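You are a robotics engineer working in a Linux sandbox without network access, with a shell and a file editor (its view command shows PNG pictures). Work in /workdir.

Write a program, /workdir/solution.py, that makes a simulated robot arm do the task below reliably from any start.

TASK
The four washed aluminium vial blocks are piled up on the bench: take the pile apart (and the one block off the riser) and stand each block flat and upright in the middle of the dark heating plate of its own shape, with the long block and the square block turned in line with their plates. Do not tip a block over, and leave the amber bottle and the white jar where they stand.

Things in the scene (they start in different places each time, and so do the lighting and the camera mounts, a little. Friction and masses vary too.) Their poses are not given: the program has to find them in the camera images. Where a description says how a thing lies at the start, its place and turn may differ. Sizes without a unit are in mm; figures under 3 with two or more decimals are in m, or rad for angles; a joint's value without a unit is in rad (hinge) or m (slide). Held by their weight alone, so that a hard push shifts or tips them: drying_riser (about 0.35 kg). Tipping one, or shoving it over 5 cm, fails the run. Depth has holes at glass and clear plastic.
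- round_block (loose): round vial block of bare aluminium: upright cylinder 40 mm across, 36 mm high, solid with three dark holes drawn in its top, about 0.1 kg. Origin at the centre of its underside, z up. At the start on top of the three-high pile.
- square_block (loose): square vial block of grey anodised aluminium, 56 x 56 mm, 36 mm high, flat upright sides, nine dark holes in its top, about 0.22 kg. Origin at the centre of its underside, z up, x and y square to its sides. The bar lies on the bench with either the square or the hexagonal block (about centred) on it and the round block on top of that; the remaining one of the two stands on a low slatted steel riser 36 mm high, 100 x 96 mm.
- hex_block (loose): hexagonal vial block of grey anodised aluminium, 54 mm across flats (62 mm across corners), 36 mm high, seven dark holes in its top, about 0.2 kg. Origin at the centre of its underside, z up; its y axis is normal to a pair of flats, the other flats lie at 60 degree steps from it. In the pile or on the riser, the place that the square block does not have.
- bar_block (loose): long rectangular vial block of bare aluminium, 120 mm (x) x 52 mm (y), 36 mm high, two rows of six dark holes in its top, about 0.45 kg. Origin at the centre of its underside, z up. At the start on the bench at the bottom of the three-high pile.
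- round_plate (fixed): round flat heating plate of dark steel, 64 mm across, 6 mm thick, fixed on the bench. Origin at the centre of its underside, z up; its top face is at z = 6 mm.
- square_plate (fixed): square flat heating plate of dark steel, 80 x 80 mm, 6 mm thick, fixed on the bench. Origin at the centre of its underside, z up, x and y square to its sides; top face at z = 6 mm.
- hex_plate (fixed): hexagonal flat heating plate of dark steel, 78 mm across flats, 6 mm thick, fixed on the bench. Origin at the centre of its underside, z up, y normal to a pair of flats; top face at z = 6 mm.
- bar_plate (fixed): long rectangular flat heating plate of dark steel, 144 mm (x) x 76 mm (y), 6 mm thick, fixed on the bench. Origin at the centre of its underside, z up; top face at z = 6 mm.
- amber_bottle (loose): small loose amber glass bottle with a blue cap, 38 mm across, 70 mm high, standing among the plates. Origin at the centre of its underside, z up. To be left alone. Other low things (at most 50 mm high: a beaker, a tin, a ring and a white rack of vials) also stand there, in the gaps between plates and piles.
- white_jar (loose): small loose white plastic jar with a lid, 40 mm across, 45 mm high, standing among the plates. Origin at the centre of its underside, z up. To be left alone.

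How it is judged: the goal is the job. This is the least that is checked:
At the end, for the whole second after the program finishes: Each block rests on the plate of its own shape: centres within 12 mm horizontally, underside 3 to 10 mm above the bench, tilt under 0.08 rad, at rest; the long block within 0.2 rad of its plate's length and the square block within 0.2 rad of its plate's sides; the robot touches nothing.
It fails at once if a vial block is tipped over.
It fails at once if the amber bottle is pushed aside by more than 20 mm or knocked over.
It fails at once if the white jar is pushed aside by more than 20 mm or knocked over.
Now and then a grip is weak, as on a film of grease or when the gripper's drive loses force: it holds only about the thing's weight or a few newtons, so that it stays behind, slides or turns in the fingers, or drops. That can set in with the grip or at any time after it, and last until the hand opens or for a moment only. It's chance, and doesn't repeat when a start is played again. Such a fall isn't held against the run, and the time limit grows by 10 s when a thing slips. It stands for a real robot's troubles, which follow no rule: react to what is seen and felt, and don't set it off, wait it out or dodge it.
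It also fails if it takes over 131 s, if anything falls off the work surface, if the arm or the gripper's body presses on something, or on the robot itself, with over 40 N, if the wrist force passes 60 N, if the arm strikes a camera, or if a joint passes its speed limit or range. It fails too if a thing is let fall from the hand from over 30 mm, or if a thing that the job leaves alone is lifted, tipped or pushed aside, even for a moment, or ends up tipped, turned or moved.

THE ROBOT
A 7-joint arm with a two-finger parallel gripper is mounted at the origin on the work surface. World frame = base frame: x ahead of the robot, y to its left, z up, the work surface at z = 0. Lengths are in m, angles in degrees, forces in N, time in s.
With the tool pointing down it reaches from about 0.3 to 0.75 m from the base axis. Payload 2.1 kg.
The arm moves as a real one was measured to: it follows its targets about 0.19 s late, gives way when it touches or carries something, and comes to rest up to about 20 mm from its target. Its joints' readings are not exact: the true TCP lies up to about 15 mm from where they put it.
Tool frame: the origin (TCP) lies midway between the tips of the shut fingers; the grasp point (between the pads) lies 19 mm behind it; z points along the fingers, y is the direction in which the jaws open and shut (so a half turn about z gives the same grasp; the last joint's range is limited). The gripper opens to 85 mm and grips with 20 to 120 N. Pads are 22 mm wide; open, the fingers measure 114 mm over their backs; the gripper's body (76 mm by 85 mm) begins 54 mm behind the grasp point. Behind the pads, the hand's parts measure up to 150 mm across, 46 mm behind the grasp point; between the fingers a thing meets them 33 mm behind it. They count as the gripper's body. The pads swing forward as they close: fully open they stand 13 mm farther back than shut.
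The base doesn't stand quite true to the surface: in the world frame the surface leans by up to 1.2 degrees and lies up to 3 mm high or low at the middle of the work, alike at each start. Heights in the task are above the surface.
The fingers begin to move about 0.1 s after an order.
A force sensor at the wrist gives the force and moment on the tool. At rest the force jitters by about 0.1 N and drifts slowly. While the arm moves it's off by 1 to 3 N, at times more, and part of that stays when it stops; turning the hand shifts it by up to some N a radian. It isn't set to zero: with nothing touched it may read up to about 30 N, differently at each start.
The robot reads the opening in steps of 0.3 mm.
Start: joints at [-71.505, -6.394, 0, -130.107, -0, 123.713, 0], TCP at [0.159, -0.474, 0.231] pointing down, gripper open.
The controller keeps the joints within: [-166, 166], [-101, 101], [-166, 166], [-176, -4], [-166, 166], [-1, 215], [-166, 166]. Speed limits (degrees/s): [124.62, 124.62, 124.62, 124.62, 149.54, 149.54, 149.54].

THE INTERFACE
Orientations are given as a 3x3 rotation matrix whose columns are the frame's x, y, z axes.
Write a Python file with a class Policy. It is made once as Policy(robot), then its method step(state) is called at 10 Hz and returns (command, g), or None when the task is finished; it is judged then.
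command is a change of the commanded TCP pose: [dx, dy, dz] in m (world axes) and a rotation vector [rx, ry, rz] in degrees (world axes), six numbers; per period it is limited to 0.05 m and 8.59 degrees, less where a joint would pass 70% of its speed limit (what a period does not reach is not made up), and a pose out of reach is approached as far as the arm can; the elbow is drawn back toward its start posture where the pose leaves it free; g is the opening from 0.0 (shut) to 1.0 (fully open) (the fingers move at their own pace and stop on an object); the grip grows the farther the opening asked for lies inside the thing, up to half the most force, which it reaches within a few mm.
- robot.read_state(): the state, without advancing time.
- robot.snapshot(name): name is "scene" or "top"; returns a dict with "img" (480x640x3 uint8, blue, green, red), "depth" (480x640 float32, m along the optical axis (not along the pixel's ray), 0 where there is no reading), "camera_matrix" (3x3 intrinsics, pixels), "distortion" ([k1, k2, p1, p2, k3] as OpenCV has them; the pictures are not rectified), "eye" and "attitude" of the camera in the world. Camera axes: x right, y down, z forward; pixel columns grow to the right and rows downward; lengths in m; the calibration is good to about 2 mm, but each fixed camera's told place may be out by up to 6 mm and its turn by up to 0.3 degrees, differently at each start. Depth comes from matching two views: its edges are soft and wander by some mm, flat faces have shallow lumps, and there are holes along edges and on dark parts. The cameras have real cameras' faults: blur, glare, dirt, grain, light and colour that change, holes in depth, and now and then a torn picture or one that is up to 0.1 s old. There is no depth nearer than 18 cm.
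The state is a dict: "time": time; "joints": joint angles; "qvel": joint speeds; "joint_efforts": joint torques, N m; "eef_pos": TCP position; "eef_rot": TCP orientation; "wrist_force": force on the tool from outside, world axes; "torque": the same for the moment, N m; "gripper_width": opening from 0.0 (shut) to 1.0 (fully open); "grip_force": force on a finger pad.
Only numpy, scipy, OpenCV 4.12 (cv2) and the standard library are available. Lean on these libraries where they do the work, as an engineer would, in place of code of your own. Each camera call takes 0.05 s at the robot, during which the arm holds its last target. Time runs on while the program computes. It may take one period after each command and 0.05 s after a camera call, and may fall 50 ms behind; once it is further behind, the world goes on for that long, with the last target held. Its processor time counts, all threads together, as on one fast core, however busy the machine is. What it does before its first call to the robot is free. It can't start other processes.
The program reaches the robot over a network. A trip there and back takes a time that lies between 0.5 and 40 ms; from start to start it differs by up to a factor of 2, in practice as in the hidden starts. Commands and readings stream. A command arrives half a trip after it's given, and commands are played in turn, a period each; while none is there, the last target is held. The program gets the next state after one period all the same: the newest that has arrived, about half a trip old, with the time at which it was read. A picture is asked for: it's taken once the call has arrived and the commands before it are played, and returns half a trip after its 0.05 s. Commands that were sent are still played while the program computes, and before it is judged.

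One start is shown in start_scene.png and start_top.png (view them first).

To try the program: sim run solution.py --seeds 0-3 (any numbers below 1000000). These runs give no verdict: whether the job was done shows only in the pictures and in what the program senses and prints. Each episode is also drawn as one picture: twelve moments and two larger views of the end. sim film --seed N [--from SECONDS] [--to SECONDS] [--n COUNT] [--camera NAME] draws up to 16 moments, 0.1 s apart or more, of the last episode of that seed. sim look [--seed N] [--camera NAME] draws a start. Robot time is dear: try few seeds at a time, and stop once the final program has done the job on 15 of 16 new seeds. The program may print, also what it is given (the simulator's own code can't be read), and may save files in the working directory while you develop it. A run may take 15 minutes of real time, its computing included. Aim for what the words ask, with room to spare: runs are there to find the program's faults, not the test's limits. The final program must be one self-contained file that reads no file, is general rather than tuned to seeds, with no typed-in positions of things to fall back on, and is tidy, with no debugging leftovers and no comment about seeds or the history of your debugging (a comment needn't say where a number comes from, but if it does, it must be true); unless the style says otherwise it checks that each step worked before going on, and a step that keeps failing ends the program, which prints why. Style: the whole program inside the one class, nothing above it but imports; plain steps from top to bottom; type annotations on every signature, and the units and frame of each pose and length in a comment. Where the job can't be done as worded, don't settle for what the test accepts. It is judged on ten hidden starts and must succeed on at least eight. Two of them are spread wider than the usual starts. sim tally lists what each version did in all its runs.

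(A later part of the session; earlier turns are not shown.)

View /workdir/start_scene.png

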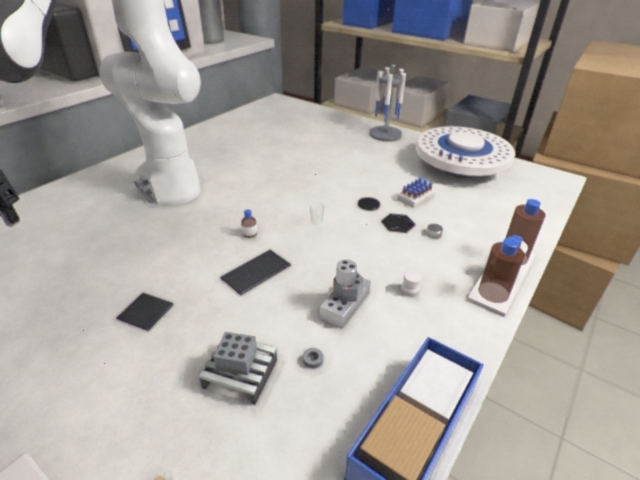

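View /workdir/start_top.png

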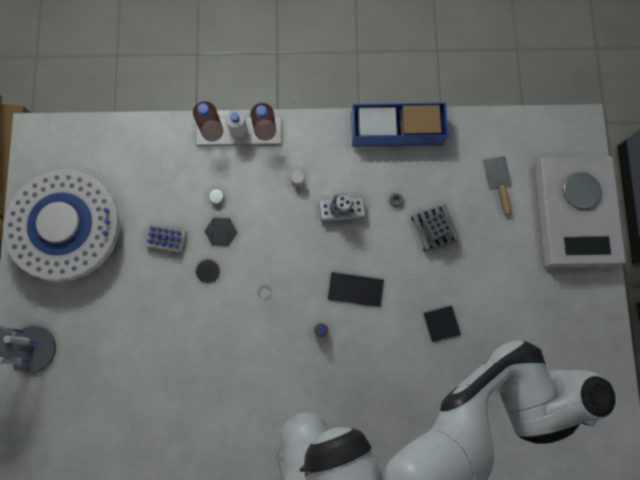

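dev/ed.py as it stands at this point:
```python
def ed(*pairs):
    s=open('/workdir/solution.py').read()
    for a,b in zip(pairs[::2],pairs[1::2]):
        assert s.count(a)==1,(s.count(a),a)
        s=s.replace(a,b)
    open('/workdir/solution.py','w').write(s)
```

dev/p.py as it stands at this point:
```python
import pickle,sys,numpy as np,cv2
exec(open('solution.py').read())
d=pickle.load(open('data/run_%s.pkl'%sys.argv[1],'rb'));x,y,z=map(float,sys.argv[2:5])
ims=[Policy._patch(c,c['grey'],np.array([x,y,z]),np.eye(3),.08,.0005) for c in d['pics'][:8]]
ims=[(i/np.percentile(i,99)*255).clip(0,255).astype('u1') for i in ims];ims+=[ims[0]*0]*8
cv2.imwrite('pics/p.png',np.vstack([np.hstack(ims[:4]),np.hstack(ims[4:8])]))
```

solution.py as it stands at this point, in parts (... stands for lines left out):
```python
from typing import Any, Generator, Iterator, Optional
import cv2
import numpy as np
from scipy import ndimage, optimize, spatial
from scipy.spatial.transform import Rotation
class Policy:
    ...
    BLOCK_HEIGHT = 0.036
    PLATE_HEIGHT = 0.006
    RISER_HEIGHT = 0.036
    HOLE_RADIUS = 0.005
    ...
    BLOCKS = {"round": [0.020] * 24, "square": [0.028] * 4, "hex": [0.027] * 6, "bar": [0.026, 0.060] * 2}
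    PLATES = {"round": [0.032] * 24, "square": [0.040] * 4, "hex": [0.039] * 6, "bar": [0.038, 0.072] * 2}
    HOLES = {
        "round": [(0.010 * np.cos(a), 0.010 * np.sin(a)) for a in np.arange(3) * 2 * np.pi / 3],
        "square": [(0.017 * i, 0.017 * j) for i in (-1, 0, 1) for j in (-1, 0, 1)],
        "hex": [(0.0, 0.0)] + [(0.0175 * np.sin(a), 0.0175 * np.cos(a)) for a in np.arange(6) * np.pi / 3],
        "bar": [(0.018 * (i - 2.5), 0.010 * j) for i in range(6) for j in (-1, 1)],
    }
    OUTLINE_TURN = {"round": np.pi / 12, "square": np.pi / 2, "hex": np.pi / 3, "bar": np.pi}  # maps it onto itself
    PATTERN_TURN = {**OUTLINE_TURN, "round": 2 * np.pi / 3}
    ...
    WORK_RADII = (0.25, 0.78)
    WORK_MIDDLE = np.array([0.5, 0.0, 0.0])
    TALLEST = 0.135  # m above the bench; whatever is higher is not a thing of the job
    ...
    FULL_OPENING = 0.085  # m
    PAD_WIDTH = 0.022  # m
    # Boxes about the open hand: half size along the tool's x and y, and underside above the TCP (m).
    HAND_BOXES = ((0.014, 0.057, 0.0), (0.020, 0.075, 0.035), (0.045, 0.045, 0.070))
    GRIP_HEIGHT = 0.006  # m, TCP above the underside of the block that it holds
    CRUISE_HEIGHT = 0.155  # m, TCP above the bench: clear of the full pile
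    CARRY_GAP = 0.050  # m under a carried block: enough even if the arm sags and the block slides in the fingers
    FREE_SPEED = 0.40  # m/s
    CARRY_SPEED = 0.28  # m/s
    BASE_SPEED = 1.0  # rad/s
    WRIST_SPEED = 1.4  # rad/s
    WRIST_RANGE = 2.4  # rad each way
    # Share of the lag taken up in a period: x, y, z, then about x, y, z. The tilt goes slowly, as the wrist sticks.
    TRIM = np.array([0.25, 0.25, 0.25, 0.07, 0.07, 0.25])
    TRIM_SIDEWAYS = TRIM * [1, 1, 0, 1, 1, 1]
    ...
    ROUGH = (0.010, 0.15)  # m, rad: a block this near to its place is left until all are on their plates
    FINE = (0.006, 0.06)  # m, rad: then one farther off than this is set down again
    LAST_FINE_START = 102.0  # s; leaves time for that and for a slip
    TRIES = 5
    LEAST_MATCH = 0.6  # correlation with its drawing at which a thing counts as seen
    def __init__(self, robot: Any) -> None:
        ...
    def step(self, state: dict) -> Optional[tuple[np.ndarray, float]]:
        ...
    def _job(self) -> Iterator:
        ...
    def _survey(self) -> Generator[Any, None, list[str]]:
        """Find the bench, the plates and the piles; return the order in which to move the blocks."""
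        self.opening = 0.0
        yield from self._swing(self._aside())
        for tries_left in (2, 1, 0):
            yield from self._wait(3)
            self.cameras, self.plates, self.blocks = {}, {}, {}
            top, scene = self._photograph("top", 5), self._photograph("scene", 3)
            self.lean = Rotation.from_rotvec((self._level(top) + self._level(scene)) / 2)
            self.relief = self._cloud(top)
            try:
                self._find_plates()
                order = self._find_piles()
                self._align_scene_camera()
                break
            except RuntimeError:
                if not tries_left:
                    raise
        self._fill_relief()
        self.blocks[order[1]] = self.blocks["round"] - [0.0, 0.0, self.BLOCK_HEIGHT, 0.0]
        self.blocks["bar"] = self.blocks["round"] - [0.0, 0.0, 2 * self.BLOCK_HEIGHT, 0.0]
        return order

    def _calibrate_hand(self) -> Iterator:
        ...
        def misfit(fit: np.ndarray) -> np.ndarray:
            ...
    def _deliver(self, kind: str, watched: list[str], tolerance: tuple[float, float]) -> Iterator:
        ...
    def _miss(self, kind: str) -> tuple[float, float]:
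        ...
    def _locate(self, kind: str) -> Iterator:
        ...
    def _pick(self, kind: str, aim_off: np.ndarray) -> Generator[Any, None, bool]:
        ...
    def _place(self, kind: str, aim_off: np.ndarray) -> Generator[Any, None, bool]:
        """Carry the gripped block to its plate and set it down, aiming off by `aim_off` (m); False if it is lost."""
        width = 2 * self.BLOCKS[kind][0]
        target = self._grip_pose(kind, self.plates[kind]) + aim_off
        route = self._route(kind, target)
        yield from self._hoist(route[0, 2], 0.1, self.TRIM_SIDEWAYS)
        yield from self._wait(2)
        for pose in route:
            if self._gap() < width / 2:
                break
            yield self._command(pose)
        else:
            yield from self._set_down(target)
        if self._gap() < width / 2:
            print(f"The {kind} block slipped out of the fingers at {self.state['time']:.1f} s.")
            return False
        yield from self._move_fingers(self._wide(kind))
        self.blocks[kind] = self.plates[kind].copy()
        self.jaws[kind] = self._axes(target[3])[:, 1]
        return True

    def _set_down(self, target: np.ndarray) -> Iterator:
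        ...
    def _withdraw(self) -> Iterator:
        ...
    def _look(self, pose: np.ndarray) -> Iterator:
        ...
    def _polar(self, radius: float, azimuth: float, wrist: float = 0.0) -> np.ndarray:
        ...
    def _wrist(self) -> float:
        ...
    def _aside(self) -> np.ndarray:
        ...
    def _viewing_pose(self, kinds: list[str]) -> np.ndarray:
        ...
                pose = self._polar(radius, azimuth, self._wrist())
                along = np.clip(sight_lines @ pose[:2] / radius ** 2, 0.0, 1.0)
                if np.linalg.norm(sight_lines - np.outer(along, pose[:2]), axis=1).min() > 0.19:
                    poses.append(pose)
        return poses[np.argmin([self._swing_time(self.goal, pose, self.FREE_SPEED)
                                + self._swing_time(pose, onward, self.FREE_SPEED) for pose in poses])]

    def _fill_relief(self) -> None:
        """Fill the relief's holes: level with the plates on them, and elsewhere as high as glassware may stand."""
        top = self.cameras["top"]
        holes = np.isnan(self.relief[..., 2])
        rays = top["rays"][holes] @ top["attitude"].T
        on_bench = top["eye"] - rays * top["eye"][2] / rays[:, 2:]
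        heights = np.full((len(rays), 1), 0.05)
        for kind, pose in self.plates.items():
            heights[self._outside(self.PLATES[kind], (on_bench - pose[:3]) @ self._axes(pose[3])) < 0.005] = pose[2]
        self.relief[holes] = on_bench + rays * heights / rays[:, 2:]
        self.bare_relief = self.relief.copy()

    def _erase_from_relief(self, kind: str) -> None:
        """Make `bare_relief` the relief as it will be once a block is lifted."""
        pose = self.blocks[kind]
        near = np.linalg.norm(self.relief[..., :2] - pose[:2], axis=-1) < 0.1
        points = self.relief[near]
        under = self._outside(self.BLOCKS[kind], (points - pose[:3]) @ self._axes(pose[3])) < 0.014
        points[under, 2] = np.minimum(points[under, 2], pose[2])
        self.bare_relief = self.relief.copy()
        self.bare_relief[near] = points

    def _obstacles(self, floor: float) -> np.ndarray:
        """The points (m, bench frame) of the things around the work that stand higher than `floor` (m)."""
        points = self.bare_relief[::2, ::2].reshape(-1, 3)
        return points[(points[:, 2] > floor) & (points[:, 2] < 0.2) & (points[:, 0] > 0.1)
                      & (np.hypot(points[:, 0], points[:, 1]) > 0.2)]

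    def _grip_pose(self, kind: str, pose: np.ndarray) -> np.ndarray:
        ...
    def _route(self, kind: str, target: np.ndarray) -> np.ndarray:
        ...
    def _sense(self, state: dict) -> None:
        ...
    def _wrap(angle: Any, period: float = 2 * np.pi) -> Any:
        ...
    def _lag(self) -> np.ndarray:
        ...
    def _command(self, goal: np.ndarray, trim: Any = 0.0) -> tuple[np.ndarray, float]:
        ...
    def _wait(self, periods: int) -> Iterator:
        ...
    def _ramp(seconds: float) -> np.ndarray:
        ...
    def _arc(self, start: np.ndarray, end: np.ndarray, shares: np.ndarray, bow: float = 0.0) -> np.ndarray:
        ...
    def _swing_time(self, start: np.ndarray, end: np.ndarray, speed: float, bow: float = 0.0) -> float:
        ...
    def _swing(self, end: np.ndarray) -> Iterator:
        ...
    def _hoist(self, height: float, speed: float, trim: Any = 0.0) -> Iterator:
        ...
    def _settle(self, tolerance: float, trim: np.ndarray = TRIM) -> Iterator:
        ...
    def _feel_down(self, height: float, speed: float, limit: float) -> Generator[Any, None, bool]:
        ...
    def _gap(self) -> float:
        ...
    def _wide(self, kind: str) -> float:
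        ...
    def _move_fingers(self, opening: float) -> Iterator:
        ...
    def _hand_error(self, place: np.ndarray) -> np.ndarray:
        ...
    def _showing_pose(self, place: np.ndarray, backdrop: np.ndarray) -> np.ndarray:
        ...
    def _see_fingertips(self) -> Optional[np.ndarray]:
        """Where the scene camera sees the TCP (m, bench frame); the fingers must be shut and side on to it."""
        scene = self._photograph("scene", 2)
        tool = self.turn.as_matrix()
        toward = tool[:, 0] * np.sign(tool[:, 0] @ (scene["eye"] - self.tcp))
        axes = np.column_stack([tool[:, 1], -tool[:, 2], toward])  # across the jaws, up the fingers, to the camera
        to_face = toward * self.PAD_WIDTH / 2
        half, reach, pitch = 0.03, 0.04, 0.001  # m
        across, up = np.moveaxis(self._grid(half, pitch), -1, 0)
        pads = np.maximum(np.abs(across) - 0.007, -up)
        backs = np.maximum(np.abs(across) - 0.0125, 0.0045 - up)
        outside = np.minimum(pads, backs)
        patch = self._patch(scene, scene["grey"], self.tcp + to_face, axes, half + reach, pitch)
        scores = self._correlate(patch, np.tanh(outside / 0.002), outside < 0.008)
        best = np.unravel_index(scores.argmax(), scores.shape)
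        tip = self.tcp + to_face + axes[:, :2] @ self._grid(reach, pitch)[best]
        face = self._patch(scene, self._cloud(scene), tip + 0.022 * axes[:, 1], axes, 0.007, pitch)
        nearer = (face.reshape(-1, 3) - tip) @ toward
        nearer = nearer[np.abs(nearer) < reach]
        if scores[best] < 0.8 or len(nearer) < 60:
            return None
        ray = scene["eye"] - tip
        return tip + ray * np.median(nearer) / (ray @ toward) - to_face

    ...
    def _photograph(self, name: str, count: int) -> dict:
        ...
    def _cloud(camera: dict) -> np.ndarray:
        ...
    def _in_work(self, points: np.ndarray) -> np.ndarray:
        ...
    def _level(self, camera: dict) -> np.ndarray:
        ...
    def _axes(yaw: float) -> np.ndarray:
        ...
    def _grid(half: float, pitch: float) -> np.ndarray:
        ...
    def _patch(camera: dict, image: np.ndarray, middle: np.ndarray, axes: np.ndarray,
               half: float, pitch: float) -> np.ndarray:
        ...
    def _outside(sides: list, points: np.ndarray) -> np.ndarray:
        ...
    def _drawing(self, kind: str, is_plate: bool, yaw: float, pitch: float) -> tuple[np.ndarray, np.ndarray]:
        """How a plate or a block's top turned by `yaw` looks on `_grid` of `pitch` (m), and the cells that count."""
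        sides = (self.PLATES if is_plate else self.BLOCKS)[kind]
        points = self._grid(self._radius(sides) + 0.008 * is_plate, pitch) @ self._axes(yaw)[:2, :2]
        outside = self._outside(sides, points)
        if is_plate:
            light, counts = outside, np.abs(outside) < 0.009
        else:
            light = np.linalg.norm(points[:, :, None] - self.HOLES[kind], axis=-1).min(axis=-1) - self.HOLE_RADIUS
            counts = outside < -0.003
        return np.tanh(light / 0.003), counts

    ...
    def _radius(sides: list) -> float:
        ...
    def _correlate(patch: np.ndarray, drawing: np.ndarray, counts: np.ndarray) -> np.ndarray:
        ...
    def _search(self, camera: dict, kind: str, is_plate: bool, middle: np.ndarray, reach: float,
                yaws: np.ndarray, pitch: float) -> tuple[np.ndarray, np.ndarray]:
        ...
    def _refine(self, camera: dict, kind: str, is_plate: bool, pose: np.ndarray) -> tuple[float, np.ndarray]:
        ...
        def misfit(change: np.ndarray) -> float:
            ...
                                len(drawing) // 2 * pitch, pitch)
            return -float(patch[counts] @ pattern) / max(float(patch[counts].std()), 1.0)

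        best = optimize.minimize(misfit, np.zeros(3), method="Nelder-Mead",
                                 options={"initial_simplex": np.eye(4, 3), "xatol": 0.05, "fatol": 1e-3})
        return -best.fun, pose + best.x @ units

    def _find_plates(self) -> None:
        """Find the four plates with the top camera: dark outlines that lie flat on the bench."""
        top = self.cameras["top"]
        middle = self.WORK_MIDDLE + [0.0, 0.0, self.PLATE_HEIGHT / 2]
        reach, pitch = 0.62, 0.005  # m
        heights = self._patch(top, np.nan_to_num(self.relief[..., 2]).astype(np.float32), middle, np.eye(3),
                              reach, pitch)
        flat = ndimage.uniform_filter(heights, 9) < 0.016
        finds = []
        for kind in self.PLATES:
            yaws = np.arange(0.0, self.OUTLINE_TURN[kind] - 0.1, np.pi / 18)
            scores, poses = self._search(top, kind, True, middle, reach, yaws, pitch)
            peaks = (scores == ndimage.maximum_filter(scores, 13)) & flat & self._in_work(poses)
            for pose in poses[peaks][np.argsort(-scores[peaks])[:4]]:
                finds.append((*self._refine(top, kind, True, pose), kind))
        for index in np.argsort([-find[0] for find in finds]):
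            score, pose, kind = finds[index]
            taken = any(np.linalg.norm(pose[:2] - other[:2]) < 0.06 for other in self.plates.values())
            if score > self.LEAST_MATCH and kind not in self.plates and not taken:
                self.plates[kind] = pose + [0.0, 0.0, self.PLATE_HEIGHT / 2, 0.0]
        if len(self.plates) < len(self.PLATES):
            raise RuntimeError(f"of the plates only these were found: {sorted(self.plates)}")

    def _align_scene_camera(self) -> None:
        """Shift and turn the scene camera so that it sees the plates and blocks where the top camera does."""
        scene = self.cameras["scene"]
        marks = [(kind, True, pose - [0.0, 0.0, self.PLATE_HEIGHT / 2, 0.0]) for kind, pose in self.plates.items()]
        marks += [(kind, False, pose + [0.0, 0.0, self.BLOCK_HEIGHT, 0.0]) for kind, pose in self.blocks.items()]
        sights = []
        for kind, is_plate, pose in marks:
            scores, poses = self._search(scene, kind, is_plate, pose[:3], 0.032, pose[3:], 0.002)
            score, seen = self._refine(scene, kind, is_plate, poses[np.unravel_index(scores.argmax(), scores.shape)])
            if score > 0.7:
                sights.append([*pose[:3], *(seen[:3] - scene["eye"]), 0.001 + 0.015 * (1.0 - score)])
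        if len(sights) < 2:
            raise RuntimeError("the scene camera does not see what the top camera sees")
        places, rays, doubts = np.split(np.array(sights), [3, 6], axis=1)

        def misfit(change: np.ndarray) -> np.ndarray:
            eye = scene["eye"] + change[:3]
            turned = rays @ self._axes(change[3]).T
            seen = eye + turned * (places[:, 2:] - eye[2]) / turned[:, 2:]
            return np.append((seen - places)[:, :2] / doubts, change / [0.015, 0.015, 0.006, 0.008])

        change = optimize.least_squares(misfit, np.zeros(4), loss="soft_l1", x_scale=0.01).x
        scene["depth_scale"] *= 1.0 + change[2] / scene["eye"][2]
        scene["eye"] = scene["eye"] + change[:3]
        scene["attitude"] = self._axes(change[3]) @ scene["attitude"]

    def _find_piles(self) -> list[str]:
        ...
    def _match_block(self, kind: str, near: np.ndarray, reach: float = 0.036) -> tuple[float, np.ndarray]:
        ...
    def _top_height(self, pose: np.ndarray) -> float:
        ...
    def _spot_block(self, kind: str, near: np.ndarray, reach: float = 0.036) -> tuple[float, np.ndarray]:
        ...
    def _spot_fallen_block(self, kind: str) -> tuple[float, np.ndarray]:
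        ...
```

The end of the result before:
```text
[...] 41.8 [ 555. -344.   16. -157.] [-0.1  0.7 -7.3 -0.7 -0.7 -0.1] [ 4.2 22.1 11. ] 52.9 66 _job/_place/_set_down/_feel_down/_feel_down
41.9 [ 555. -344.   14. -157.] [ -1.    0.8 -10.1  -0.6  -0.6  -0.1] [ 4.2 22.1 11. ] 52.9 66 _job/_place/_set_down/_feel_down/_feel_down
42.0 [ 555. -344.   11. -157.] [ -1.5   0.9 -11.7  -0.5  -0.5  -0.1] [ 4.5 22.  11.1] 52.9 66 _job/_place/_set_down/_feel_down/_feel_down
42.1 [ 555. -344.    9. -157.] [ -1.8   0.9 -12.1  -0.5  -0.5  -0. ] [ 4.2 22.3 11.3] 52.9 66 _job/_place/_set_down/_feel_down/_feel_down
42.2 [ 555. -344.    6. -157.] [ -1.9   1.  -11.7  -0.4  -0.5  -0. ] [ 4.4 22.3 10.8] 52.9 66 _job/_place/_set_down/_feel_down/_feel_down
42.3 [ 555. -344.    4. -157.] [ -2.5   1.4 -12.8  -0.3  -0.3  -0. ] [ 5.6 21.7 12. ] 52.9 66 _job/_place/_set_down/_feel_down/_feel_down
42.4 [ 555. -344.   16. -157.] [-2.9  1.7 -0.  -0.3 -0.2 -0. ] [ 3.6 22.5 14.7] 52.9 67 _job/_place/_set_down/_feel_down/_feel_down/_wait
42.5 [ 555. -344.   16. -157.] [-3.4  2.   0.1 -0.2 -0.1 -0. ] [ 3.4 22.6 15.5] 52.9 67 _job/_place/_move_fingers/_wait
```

```bash
cd /workdir/dev; python3 - <<'E'
from ed import ed
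ed('''        return tip + ray * np.median(nearer) / (ray @ toward) - to_face
''','''        too_far = 0.002  # m by which the depth of the thin fingers reads long
        return tip + ray * (np.median(nearer) / (ray @ toward) + too_far / np.linalg.norm(ray)) - to_face
''',
'''        target = self._grip_pose(kind, self.plates[kind]) + aim_off
''','''        target = self._grip_pose(kind, self.plates[kind]) + aim_off
        target[:2] -= self.TOUCH_GIVE * target[:2] / np.linalg.norm(target[:2])
''',
'''    FREE_SPEED =''','''    TOUCH_GIVE = 0.002  # m by which the wrist gives, away from the base, as a block touches down
    FREE_SPEED =''',
'''        points = self.bare_relief[::2, ::2].reshape(-1, 3)
        return points[(points[:, 2] > floor) & (points[:, 2] < 0.2) & (points[:, 0] > 0.1)
                      & (np.hypot(points[:, 0], points[:, 1]) > 0.2)]
''','''        points = self.bare_relief[::2, ::2].reshape(-1, 3)
        points = points[(points[:, 2] > floor) & (points[:, 2] < 0.2) & (points[:, 0] > 0.1)
                        & (np.hypot(points[:, 0], points[:, 1]) > 0.2)]
        return points[~self._over_plate(points) | (points[:, 2] > 0.026)]  # lower points on a plate are depth lumps
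''',
'''        heights = np.full((len(rays), 1), 0.05)
        for kind, pose in self.plates.items():
            heights[self._outside(self.PLATES[kind], (on_bench - pose[:3]) @ self._axes(pose[3])) < 0.005] = pose[2]
''','''        heights = np.where(self._over_plate(on_bench), self.PLATE_HEIGHT, 0.05)[:, None]
''',
'''    def _fill_relief(''','''    def _over_plate(self, points: np.ndarray) -> np.ndarray:
        """Which of the points (m, bench frame) lie over a plate or its rim."""
        return np.any([self._outside(self.PLATES[kind], (points - pose[:3]) @ self._axes(pose[3])) < 0.005
                       for kind, pose in self.plates.items()], axis=0)

    def _fill_relief(''',
"(points - pose[:3]) @ self._axes(pose[3])) < 0.014","(points - pose[:3]) @ self._axes(pose[3])) < 0.018")
E
cat > sv_tail.py <<'E'

Base=Policy
class Policy(Base):
    def _refine(s,c,k,pl,pose):
        r=super()._refine(c,k,pl,pose);s.rec=getattr(s,'rec',[])+[(c is s.cameras['top'],k,pl,*r)];return r
    def _job(s):
        import pickle
        try: o=yield from s._survey()
        finally:
            T=s.cameras['top'];tag='%08d'%(abs(T['eye'][0])*1e8%1e8)
            pickle.dump(({n:{k:v for k,v in c.items() if k not in('maps','rays')} for n,c in s.cameras.items()},s.plates,s.blocks),open('/workdir/data/sv_%s.pkl'%tag,'wb'))
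        out=tag
        for k,p in s.plates.items():
            me=max(r[3] for r in s.rec if r[0] and r[2] and r[1]==k and np.linalg.norm(r[4][:2]-p[:2])<.01)
            ot=max([r[3] for r in s.rec if r[0] and r[2] and r[1]==k and min(np.linalg.norm(r[4][:2]-q[:2]) for q in s.plates.values())>.06],default=0)
            out+=' %s %.2f/%.2f'%(k[0],me,ot)
        P=np.array(list(s.plates.values())+list(s.blocks.values()));R=np.hypot(P[:,0],P[:,1])
        print(out,'|',*['%s%.2f'%(r[1][0],r[3]) for r in s.rec if r[0] and not r[2]],'| sc',*['%.2f'%r[3] for r in s.rec if not r[0]],'| r %.2f %.2f az %.0f'%(R.min(),R.max(),abs(np.degrees(np.arctan2(P[:,1],P[:,0]))).max()))
E
cat ../solution.py sv_tail.py > sv.py; cd ..; sim run dev/sv.py --seeds 100-139 | grep -v -e drawn -e peaks -e printed -e ': ran'
```

```text
    20114228 r 0.99/0.83 s 0.99/0.00 b 0.99/0.54 h 0.99/0.81 | s0.99 h0.50 s0.23 h0.32 r0.99 | sc 0.93 0.87 0.69 0.90 0.96 0.87 | r 0.46 0.70 az 40
    19536502 r 1.00/0.83 h 0.99/0.64 s 0.99/0.00 b 0.99/0.00 | s0.24 h0.32 s0.99 h0.46 r0.98 | sc 0.95 0.96 0.97 0.96 0.97 0.71 | r 0.42 0.71 az 43
    18712325 r 0.99/0.80 h 0.98/0.76 b 0.97/0.48 s 0.94/0.00 | r0.98 s0.99 h0.51 s0.23 h0.32 | sc 0.88 0.95 0.96 0.97 0.68 0.80 | r 0.45 0.70 az 49
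    19951071 s 0.99/0.00 h 0.99/0.68 b 0.99/0.00 r 0.98/0.77 | r0.98 s0.24 h0.31 s0.40 h0.97 | sc 0.94 0.93 0.97 0.94 0.97 0.92 | r 0.46 0.70 az 47
    20341048 r 0.99/0.82 s 0.99/0.00 h 0.99/0.75 b 0.94/0.00 | r0.99 s0.25 h0.31 s0.99 h0.46 | sc 0.96 0.96 0.96 0.97 0.96 0.99 | r 0.45 0.70 az 40
    18302582 r 0.98/0.80 h 0.98/0.64 s 0.94/0.00 b 0.89/0.00 | s0.21 h0.30 r0.98 s0.40 h0.98 | sc 0.94 0.95 0.96 0.96 0.96 0.74 | r 0.49 0.71 az 48
    18373824 r 0.99/0.79 s 0.99/0.00 h 0.99/0.00 b 0.98/0.00 | r0.98 s0.40 h0.98 s0.22 h0.29 | sc 0.93 0.95 0.75 0.95 0.95 0.71 | r 0.53 0.71 az 41
    17784528 r 0.99/0.79 b 0.99/0.47 h 0.99/0.00 s 0.97/0.00 | s0.25 h0.31 s0.40 h0.98 r0.99 r0.48 | sc 0.96 0.96 0.96 0.96 0.96 0.97 | r 0.43 0.66 az 40
    19991649 r 0.99/0.80 s 0.98/0.00 h 0.94/0.60 b 0.73/0.00 | s0.98 h0.51 s0.22 h0.31 r0.98 | sc 0.96 0.97 0.96 0.97 0.92 0.82 | r 0.48 0.71 az 34
    18682035 r 0.99/0.80 b 0.99/0.63 h 0.99/0.55 s 0.97/0.00 | r0.98 s0.24 h0.33 s0.98 h0.58 | sc 0.77 0.96 0.94 0.94 0.99 0.69 | r 0.44 0.69 az 46
    18517846 s 0.99/0.00 b 0.99/0.00 h 0.99/0.64 r 0.96/0.85 | s0.98 h0.55 s0.22 h0.31 r0.96 | sc 0.97 0.98 0.95 0.98 0.99 0.99 | r 0.45 0.70 az 52
    21357418 r 0.99/0.83 s 0.99/0.00 b 0.99/0.53 h 0.99/0.80 | s0.98 h0.46 s0.27 h0.32 r0.97 | sc 0.97 0.97 0.96 0.95 0.68 0.97 | r 0.44 0.63 az 47
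    18827430 r 0.98/0.77 b 0.98/0.40 s 0.97/0.00 h 0.95/0.62 | s0.20 h0.31 r0.98 s0.47 h0.96 | sc 0.95 0.97 0.96 0.97 0.99 0.98 | r 0.47 0.66 az 46
    19291578 s 0.99/0.00 r 0.99/0.82 h 0.98/0.00 b 0.97/0.49 | r0.99 s0.99 h0.57 s0.25 h0.32 | sc 0.97 0.95 0.60 0.95 0.89 0.75 | r 0.46 0.71 az 43
    21095487 b 0.99/0.47 h 0.99/0.00 s 0.99/0.00 r 0.99/0.79 | s0.99 h0.52 s0.22 h0.30 r0.98 r0.66 | sc 0.94 0.91 0.95 0.94 0.71 0.99 | r 0.46 0.70 az 44
    17376257 r 0.98/0.72 b 0.98/0.38 h 0.97/0.00 s 0.96/0.00 | s0.38 h0.91 s0.21 h0.31 r0.96 | sc 0.97 0.97 0.94 0.88 0.52 0.98 | r 0.43 0.64 az 33
    20972036 r 0.99/0.81 b 0.99/0.00 s 0.99/0.00 h 0.97/0.70 | r0.99 s0.22 h0.31 s0.96 h0.52 | sc 0.81 0.56 0.95 0.93 0.97 0.92 | r 0.52 0.70 az 46
    19191753 r 0.99/0.77 s 0.98/0.00 b 0.98/0.00 h 0.97/0.75 | r0.96 s0.22 h0.32 s0.37 h0.97 | sc 0.97 0.98 0.97 0.96 0.98 0.79 | r 0.49 0.62 az 48
    18883821 r 0.99/0.79 s 0.99/0.00 h 0.99/0.00 b 0.97/0.56 | s0.99 h0.46 r0.99 s0.21 h0.31 | sc 0.95 0.74 0.93 0.89 0.68 0.69 | r 0.45 0.70 az 41
    21146905 r 0.99/0.81 b 0.99/0.50 h 0.99/0.69 s 0.99/0.00 | s0.26 h0.31 s0.99 h0.46 r0.99 | sc 0.96 0.96 0.95 0.77 0.99 0.90 | r 0.53 0.71 az 37
    19643377 r 1.00/0.84 s 0.99/0.00 h 0.99/0.72 b 0.93/0.54 | s0.25 h0.32 r0.99 s0.47 h0.89 | sc 0.95 0.96 0.96 0.94 0.97 0.95 | r 0.43 0.70 az 49
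    18845780 r 0.99/0.75 s 0.98/0.00 h 0.95/0.62 b 0.95/0.00 | s0.41 h0.96 s0.23 h0.29 r0.98 | sc 0.96 0.96 0.95 0.97 0.93 0.96 | r 0.48 0.66 az 47
    17060692 s 0.98/0.00 h 0.98/0.67 b 0.95/0.00 r 0.91/0.74 | r0.98 s0.21 h0.31 s0.40 h0.97 | sc 0.96 0.95 0.95 0.95 0.74 0.97 | r 0.43 0.69 az 41
    19838912 r 0.98/0.81 h 0.97/0.72 b 0.97/0.48 s 0.95/0.00 | s0.43 h0.93 s0.19 h0.31 r0.98 | sc 0.93 0.93 0.93 0.95 0.52 0.87 | r 0.50 0.72 az 49
    21768313 h 0.99/0.77 r 0.99/0.87 b 0.99/0.45 s 0.99/0.00 | s0.26 h0.31 s0.29 h0.92 r0.97 | sc 0.95 0.95 0.95 0.97 0.96 0.98 | r 0.49 0.70 az 46
    18308190 h 0.98/0.74 b 0.98/0.47 r 0.97/0.81 s 0.95/0.00 | s0.38 h0.97 s0.21 h0.31 r0.99 | sc 0.94 0.89 0.92 0.94 0.97 0.77 | r 0.45 0.67 az 49
    18327969 r 0.99/0.80 h 0.99/0.74 s 0.96/0.00 b 0.92/0.52 | s0.36 h0.94 s0.20 h0.31 r0.99 | sc 0.97 0.95 0.96 0.92 0.71 0.98 | r 0.47 0.69 az 45
    20425247 r 0.99/0.49 s 0.98/0.00 b 0.97/0.00 h 0.96/0.71 | r0.96 s0.96 h0.48 s0.22 h0.31 | sc 0.96 0.96 0.89 0.94 0.68 0.98 | r 0.53 0.72 az 43
    21310535 r 0.99/0.77 h 0.98/0.76 s 0.98/0.00 b 0.96/0.55 | r0.99 s0.24 h0.31 s0.49 h0.98 | sc 0.83 0.94 0.96 0.94 0.79 0.92 | r 0.51 0.71 az 42
    20998789 h 0.98/0.61 s 0.98/0.00 b 0.98/0.00 r 0.97/0.75 | r0.97 s0.25 h0.29 s0.94 h0.45 | sc 0.95 0.96 0.97 0.93 0.99 0.97 | r 0.45 0.71 az 45
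    18223871 b 0.99/0.47 s 0.99/0.00 r 0.97/0.80 h 0.73/0.66 | r0.98 s0.21 h0.29 s0.98 h0.51 | sc 0.92 0.86 0.92 0.32 0.93 0.68 | r 0.45 0.69 az 40
    17569404 s 0.99/0.00 h 0.99/0.73 r 0.98/0.83 b 0.97/0.57 | s0.39 h0.97 s0.26 h0.31 r0.99 | sc 0.95 0.95 0.95 0.94 0.56 0.98 | r 0.48 0.70 az 39
    19198917 s 0.98/0.00 b 0.98/0.57 h 0.96/0.75 r 0.89/0.82 | r0.97 s0.22 h0.30 s0.43 h0.97 | sc 0.96 0.91 0.68 0.93 0.90 0.98 | r 0.48 0.72 az 49
    19352853 h 0.99/0.00 r 0.99/0.76 s 0.99/0.00 b 0.98/0.00 | r0.99 s0.21 h0.30 s0.99 h0.50 | sc 0.80 0.82 0.94 0.89 0.90 0.98 | r 0.47 0.65 az 40
    19730427 h 0.99/0.72 b 0.98/0.00 s 0.98/0.00 r 0.98/0.82 | r0.99 s0.24 h0.30 s0.98 h0.47 | sc 0.97 0.97 0.98 0.93 0.98 0.98 | r 0.52 0.72 az 41
    17141209 r 0.99/0.76 b 0.99/0.00 s 0.99/0.00 h 0.99/0.00 | s0.38 h0.98 r0.98 s0.21 h0.31 | sc 0.77 0.85 0.62 0.84 0.88 0.75 | r 0.48 0.70 az 32
    22239179 r 0.99/0.80 s 0.99/0.00 h 0.99/0.77 b 0.97/0.00 | r0.99 s0.23 h0.31 s0.97 h0.55 | sc 0.94 0.96 0.95 0.78 0.97 0.91 | r 0.46 0.73 az 46
    17468757 h 0.99/0.00 s 0.98/0.00 b 0.98/0.00 r 0.95/0.78 | s0.94 h0.43 s0.21 h0.32 r0.98 | sc 0.96 0.95 0.97 0.92 0.58 0.96 | r 0.44 0.67 az 52
    19187066 r 0.98/0.80 h 0.98/0.69 s 0.98/0.00 b 0.98/0.49 | s0.22 h0.29 s0.99 h0.54 r0.99 | sc 0.93 0.96 0.93 0.90 0.97 0.99 | r 0.44 0.72 az 38
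    21330368 r 0.99/0.75 s 0.98/0.77 h 0.98/0.65 b 0.97/0.49 | s0.21 h0.29 r0.96 s0.43 h0.98 | sc 0.97 0.81 0.95 0.97 0.99 0.81 | r 0.44 0.70 az 50
40 run
```

```bash
cd /workdir; cat > dev/w.py <<'E'
import pickle,numpy as np,cv2
exec(open('solution.py').read())
o=[]
for tag,k in(('18223871','hex'),('19991649','bar'),('19198917','round'),('18302582','bar')):
    C,pl,b=pickle.load(open('data/sv_%s.pkl'%tag,'rb'));T=C['top']
    n=lambda i:cv2.normalize(i,None,0,255,cv2.NORM_MINMAX).astype('u1')
    o.append(np.hstack([n(cv2.resize(T['grey'][120:380,110:530],(562,348)))]+[n(Policy._patch(c,c['grey'],pl[k][:3]-[0,0,.003],Policy._axes(pl[k][3]),.1,.000577))[:348,:348] for c in C.values()][:2]) if 0 else np.hstack([n(cv2.resize(T['grey'][120:380,110:530],(562,347)))]+[n(Policy._patch(c,c['grey'],pl[k][:3]-[0,0,.003],Policy._axes(pl[k][3]),.1,.000577)) for c in C.values()]))
cv2.imwrite('pics/p.png',np.vstack(o))
E
python3 dev/w.py
```

View /workdir/pics/p.png

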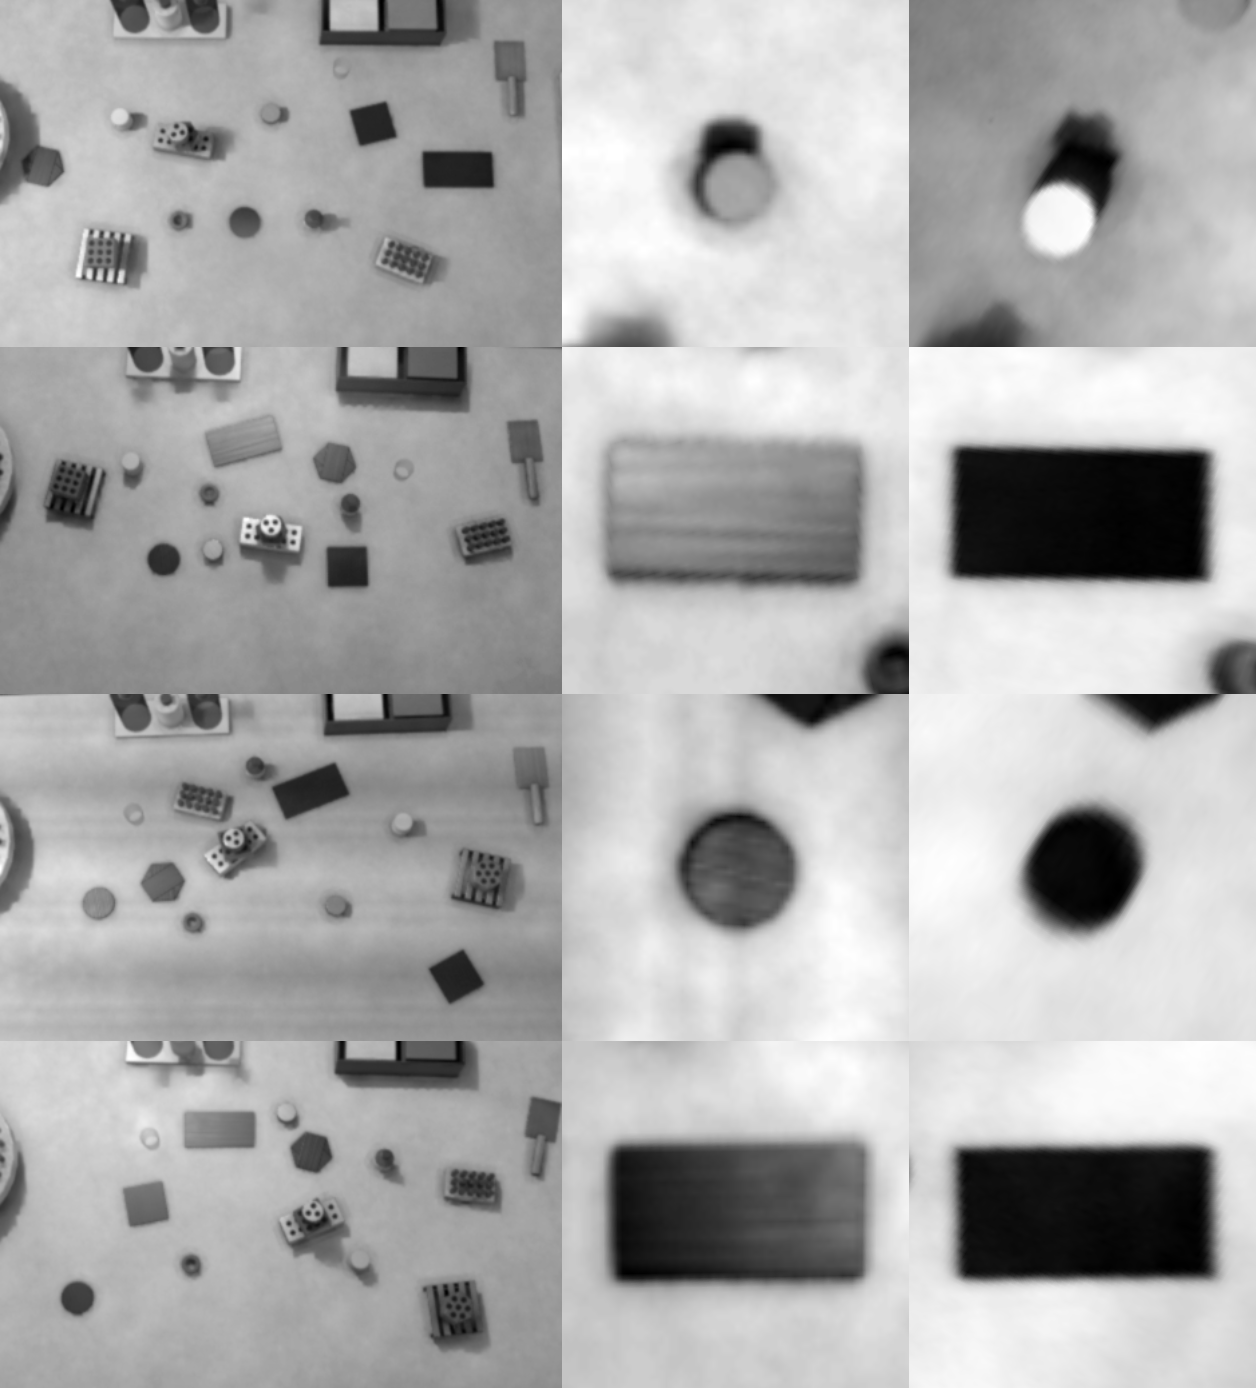

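```bash
cd /workdir/dev; python3 - <<'E'
from ed import ed
s=open('../solution.py').read()
ed(s[s.index("    def _find_plates("):s.index("    def _align_scene_camera(")],
'''    def _plate_guesses(self, camera: dict, kind: str) -> list[np.ndarray]:
        """The poses, at half a plate's height, of the flat places on the bench that look most like a plate."""
        middle = self.WORK_MIDDLE + [0.0, 0.0, self.PLATE_HEIGHT / 2]
        reach, pitch = 0.66, 0.005  # m
        heights = np.nan_to_num(self.relief[..., 2]).astype(np.float32)
        flat = ndimage.uniform_filter(self._patch(self.cameras["top"], heights, middle, np.eye(3), reach, pitch), 9)
        yaws = np.arange(0.0, self.OUTLINE_TURN[kind] - 0.1, np.pi / 18)
        scores, poses = self._search(camera, kind, True, middle, reach, yaws, pitch)
        peaks = (scores == ndimage.maximum_filter(scores, 13)) & (flat < 0.02) & self._in_work(poses)
        return list(poses[peaks][np.argsort(-scores[peaks])[:6]])

    def _find_plates(self, names: tuple[str, ...], least: float) -> None:
        """Add the plates still missing that the named cameras together see with a correlation over `least`."""
        cameras = [self.cameras[name] for name in names]
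        finds = []
        for kind in [kind for kind in self.PLATES if kind not in self.plates]:
            for guess in [guess for camera in cameras for guess in self._plate_guesses(camera, kind)]:
                scores, poses = map(np.array, zip(*[self._refine(camera, kind, True, guess) for camera in cameras]))
                pose = poses[scores.argmax()]
                agree = np.linalg.norm(poses[:, :2] - pose[:2], axis=1) < 0.008
                finds.append((np.tanh(np.arctanh(scores[agree].clip(0.0, 0.999)).sum()), pose, kind))
        for index in np.argsort([-find[0] for find in finds]):
            score, pose, kind = finds[index]
            taken = any(np.linalg.norm(pose[:2] - other[:2]) < 0.06 for other in self.plates.values())
            if score > least and kind not in self.plates and not taken:
                self.plates[kind] = pose + [0.0, 0.0, self.PLATE_HEIGHT / 2, 0.0]

''',
'''                self._find_plates()
                order = self._find_piles()
                self._align_scene_camera()
''','''                order = self._find_piles()
                self._find_plates(("top",), 0.93)
                self._align_scene_camera()
                self._find_plates(("top", "scene"), 0.88)  # those that glint or lie in a shadow
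                if len(self.plates) < len(self.PLATES):
                    raise RuntimeError(f"of the plates only these were found: {sorted(self.plates)}")
''',"np.abs(outside) < 0.009","np.abs(outside) < BAND")
E
cat > t6.py <<'E'
import pickle,numpy as np,cv2,glob,sys,time
BAND=float(sys.argv[1])
src=open('solution.py').read().replace("        for index in np.argsort([-find","        self.finds=finds\n        for index in np.argsort([-find")
exec(src);dec=[];d1=[]
for f in sorted(glob.glob('data/sv_*')):
    C,pl,b=pickle.load(open(f,'rb'));p=Policy.__new__(Policy);p.cameras=C;p.plates={};p.blocks=b
    for S in C.values(): r,c=np.indices((480,640));S['rays']=np.dstack([c,r,np.ones_like(r)])@np.linalg.inv(S['matrix']).T
    p.relief=p._cloud(C['top']);p._find_plates(('top',),.93);first=dict(p.plates);f1=p.finds;p._align_scene_camera();p._find_plates(('top','scene'),.88);got=dict(p.plates)
    for k in p.PLATES:
        if k not in first: print(f[-12:],k,'missing' if k not in got else ((got[k]-pl[k])[:2]*1e3).round(1),sorted([round(float(x[0]),3) for x in p.finds if x[2]==k])[::-1][:6])
    p.plates={};p._find_plates(('top','scene'),.88)
    far=lambda x:min(np.linalg.norm(x[1][:2]-q[:2]) for q in got.values())>.06
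    dec.append(max([x[0] for x in p.finds if far(x)]));d1.append(max([x[0] for x in f1 if x[2] not in got or np.linalg.norm(x[1][:2]-got[x[2]][:2])>.02]))
print('decoys both',np.sort(dec)[-8:].round(3),'top',np.sort(d1)[-5:].round(3))
E
cd ..; for b in 0.009 0.006; do OMP_NUM_THREADS=1 python3 dev/t6.py $b > data/o$b.txt & done; wait; tail -n 30 data/o0.00*
```

```text
==> data/o0.006.txt <==
17060692.pkl round [1.1 0.5] [0.995, 0.995, 0.949, 0.949, 0.801, 0.752]
18223871.pkl hex [-117.2  477.4] [0.959, 0.959, 0.917, 0.917, 0.872, 0.872]
18302582.pkl bar [0.9 1.7] [0.997, 0.997, 0.644, 0.64, 0.632, 0.632]
18327969.pkl bar [ 0.1 -0.1] [0.996, 0.996, 0.702, 0.702, 0.684, 0.673]
19198917.pkl round [1.8 1.6] [0.993, 0.993, 0.945, 0.945, 0.917, 0.917]
19643377.pkl bar [0.5 0.7] [0.997, 0.997, 0.721, 0.721, 0.688, 0.671]
19991649.pkl hex [1.  0.4] [0.998, 0.998, 0.945, 0.944, 0.907, 0.907]
19991649.pkl bar [4.7 0.2] [0.992, 0.992, 0.749, 0.749, 0.678, 0.671]
decoys both [0.959 0.96  0.961 0.964 0.968 0.97  0.97  0.974] top [0.84  0.85  0.856 0.867 0.871]

==> data/o0.009.txt <==
17060692.pkl round [1.  0.6] [0.997, 0.997, 0.951, 0.951, 0.852, 0.851]
18223871.pkl hex [-117.3  476.7] [0.964, 0.964, 0.93, 0.93, 0.917, 0.91]
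18302582.pkl bar [0.8 1.8] [0.998, 0.998, 0.767, 0.758, 0.75, 0.749]
18327969.pkl bar [ 1.3 -0.8] [0.997, 0.997, 0.766, 0.76, 0.76, 0.756]
19198917.pkl round [1.6 1.8] [0.996, 0.996, 0.961, 0.961, 0.958, 0.957]
19991649.pkl bar [ 4.4 -0. ] [0.996, 0.996, 0.833, 0.778, 0.745, 0.58]
decoys both [0.969 0.97  0.972 0.975 0.976 0.978 0.979 0.981] top [0.832 0.839 0.85  0.858 0.867]
```

```bash
cd /workdir; sed -i 's/np.abs(outside) < BAND/outside < BAND/' solution.py; for b in 0.008 0.006; do OMP_NUM_THREADS=1 python3 dev/t6.py $b > data/o$b.txt & done; wait; tail -n 30 data/o0.00[68]*
```

```text
==> data/o0.006.txt <==
17060692.pkl round [1.  0.4] [0.997, 0.997, 0.92, 0.92, 0.894, 0.887]
17060692.pkl bar [-0.3 -0.3] [0.998, 0.998, 0.897, 0.897, 0.776, 0.62]
18223871.pkl hex [-117.4  475.1] [0.969, 0.969, 0.923, 0.923, 0.92, 0.92]
18302582.pkl bar [0.7 1.8] [0.997, 0.997, 0.754, 0.644, 0.571, 0.544]
18327969.pkl bar [ 1.4 -0.8] [0.997, 0.997, 0.734, 0.732, 0.731, 0.728]
18712325.pkl square [-0.2 -0.7] [0.998, 0.998, 0.986, 0.986, 0.981, 0.981]
18845780.pkl bar [1.2 0.5] [0.999, 0.999, 0.869, 0.802, 0.802, 0.588]
19198917.pkl round [1.9 1.8] [0.994, 0.994, 0.959, 0.959, 0.932, 0.932]
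19643377.pkl bar [0.5 0.9] [0.998, 0.998, 0.851, 0.839, 0.597, 0.597]
19838912.pkl square [0.8 0.1] [0.998, 0.998, 0.979, 0.979, 0.978, 0.978]
19991649.pkl hex [1.  0.4] [0.998, 0.998, 0.966, 0.966, 0.96, 0.96]
19991649.pkl bar [4.7 0.3] [0.979, 0.979, 0.714, 0.628, 0.608, 0.562]
20341048.pkl bar [-0.1  1.8] [0.999, 0.999, 0.765, 0.764, 0.717, 0.686]
decoys both [0.959 0.96  0.961 0.962 0.969 0.97  0.975 0.98 ] top [0.864 0.866 0.87  0.88  0.911]

==> data/o0.008.txt <==
17060692.pkl round [1.  0.6] [0.998, 0.998, 0.935, 0.935, 0.915, 0.906]
18223871.pkl hex [-117.2  475.6] [0.975, 0.975, 0.935, 0.935, 0.93, 0.93]
18302582.pkl bar [0.8 1.8] [0.999, 0.999, 0.801, 0.654, 0.631, 0.567]
18327969.pkl bar [ 1.3 -0.9] [0.998, 0.998, 0.784, 0.784, 0.714, 0.713]
18712325.pkl square [-0.3 -0.8] [0.999, 0.999, 0.985, 0.985, 0.985, 0.985]
19198917.pkl round [1.7 1.8] [0.996, 0.996, 0.972, 0.972, 0.946, 0.946]
19991649.pkl bar [ 4.4 -0.2] [0.997, 0.997, 0.769, 0.769, 0.745, 0.639]
20341048.pkl bar [0.1 1.9] [0.999, 0.999, 0.796, 0.769, 0.767, 0.644]
decoys both [0.972 0.972 0.972 0.973 0.976 0.979 0.983 0.985] top [0.857 0.86  0.869 0.885 0.914]
```

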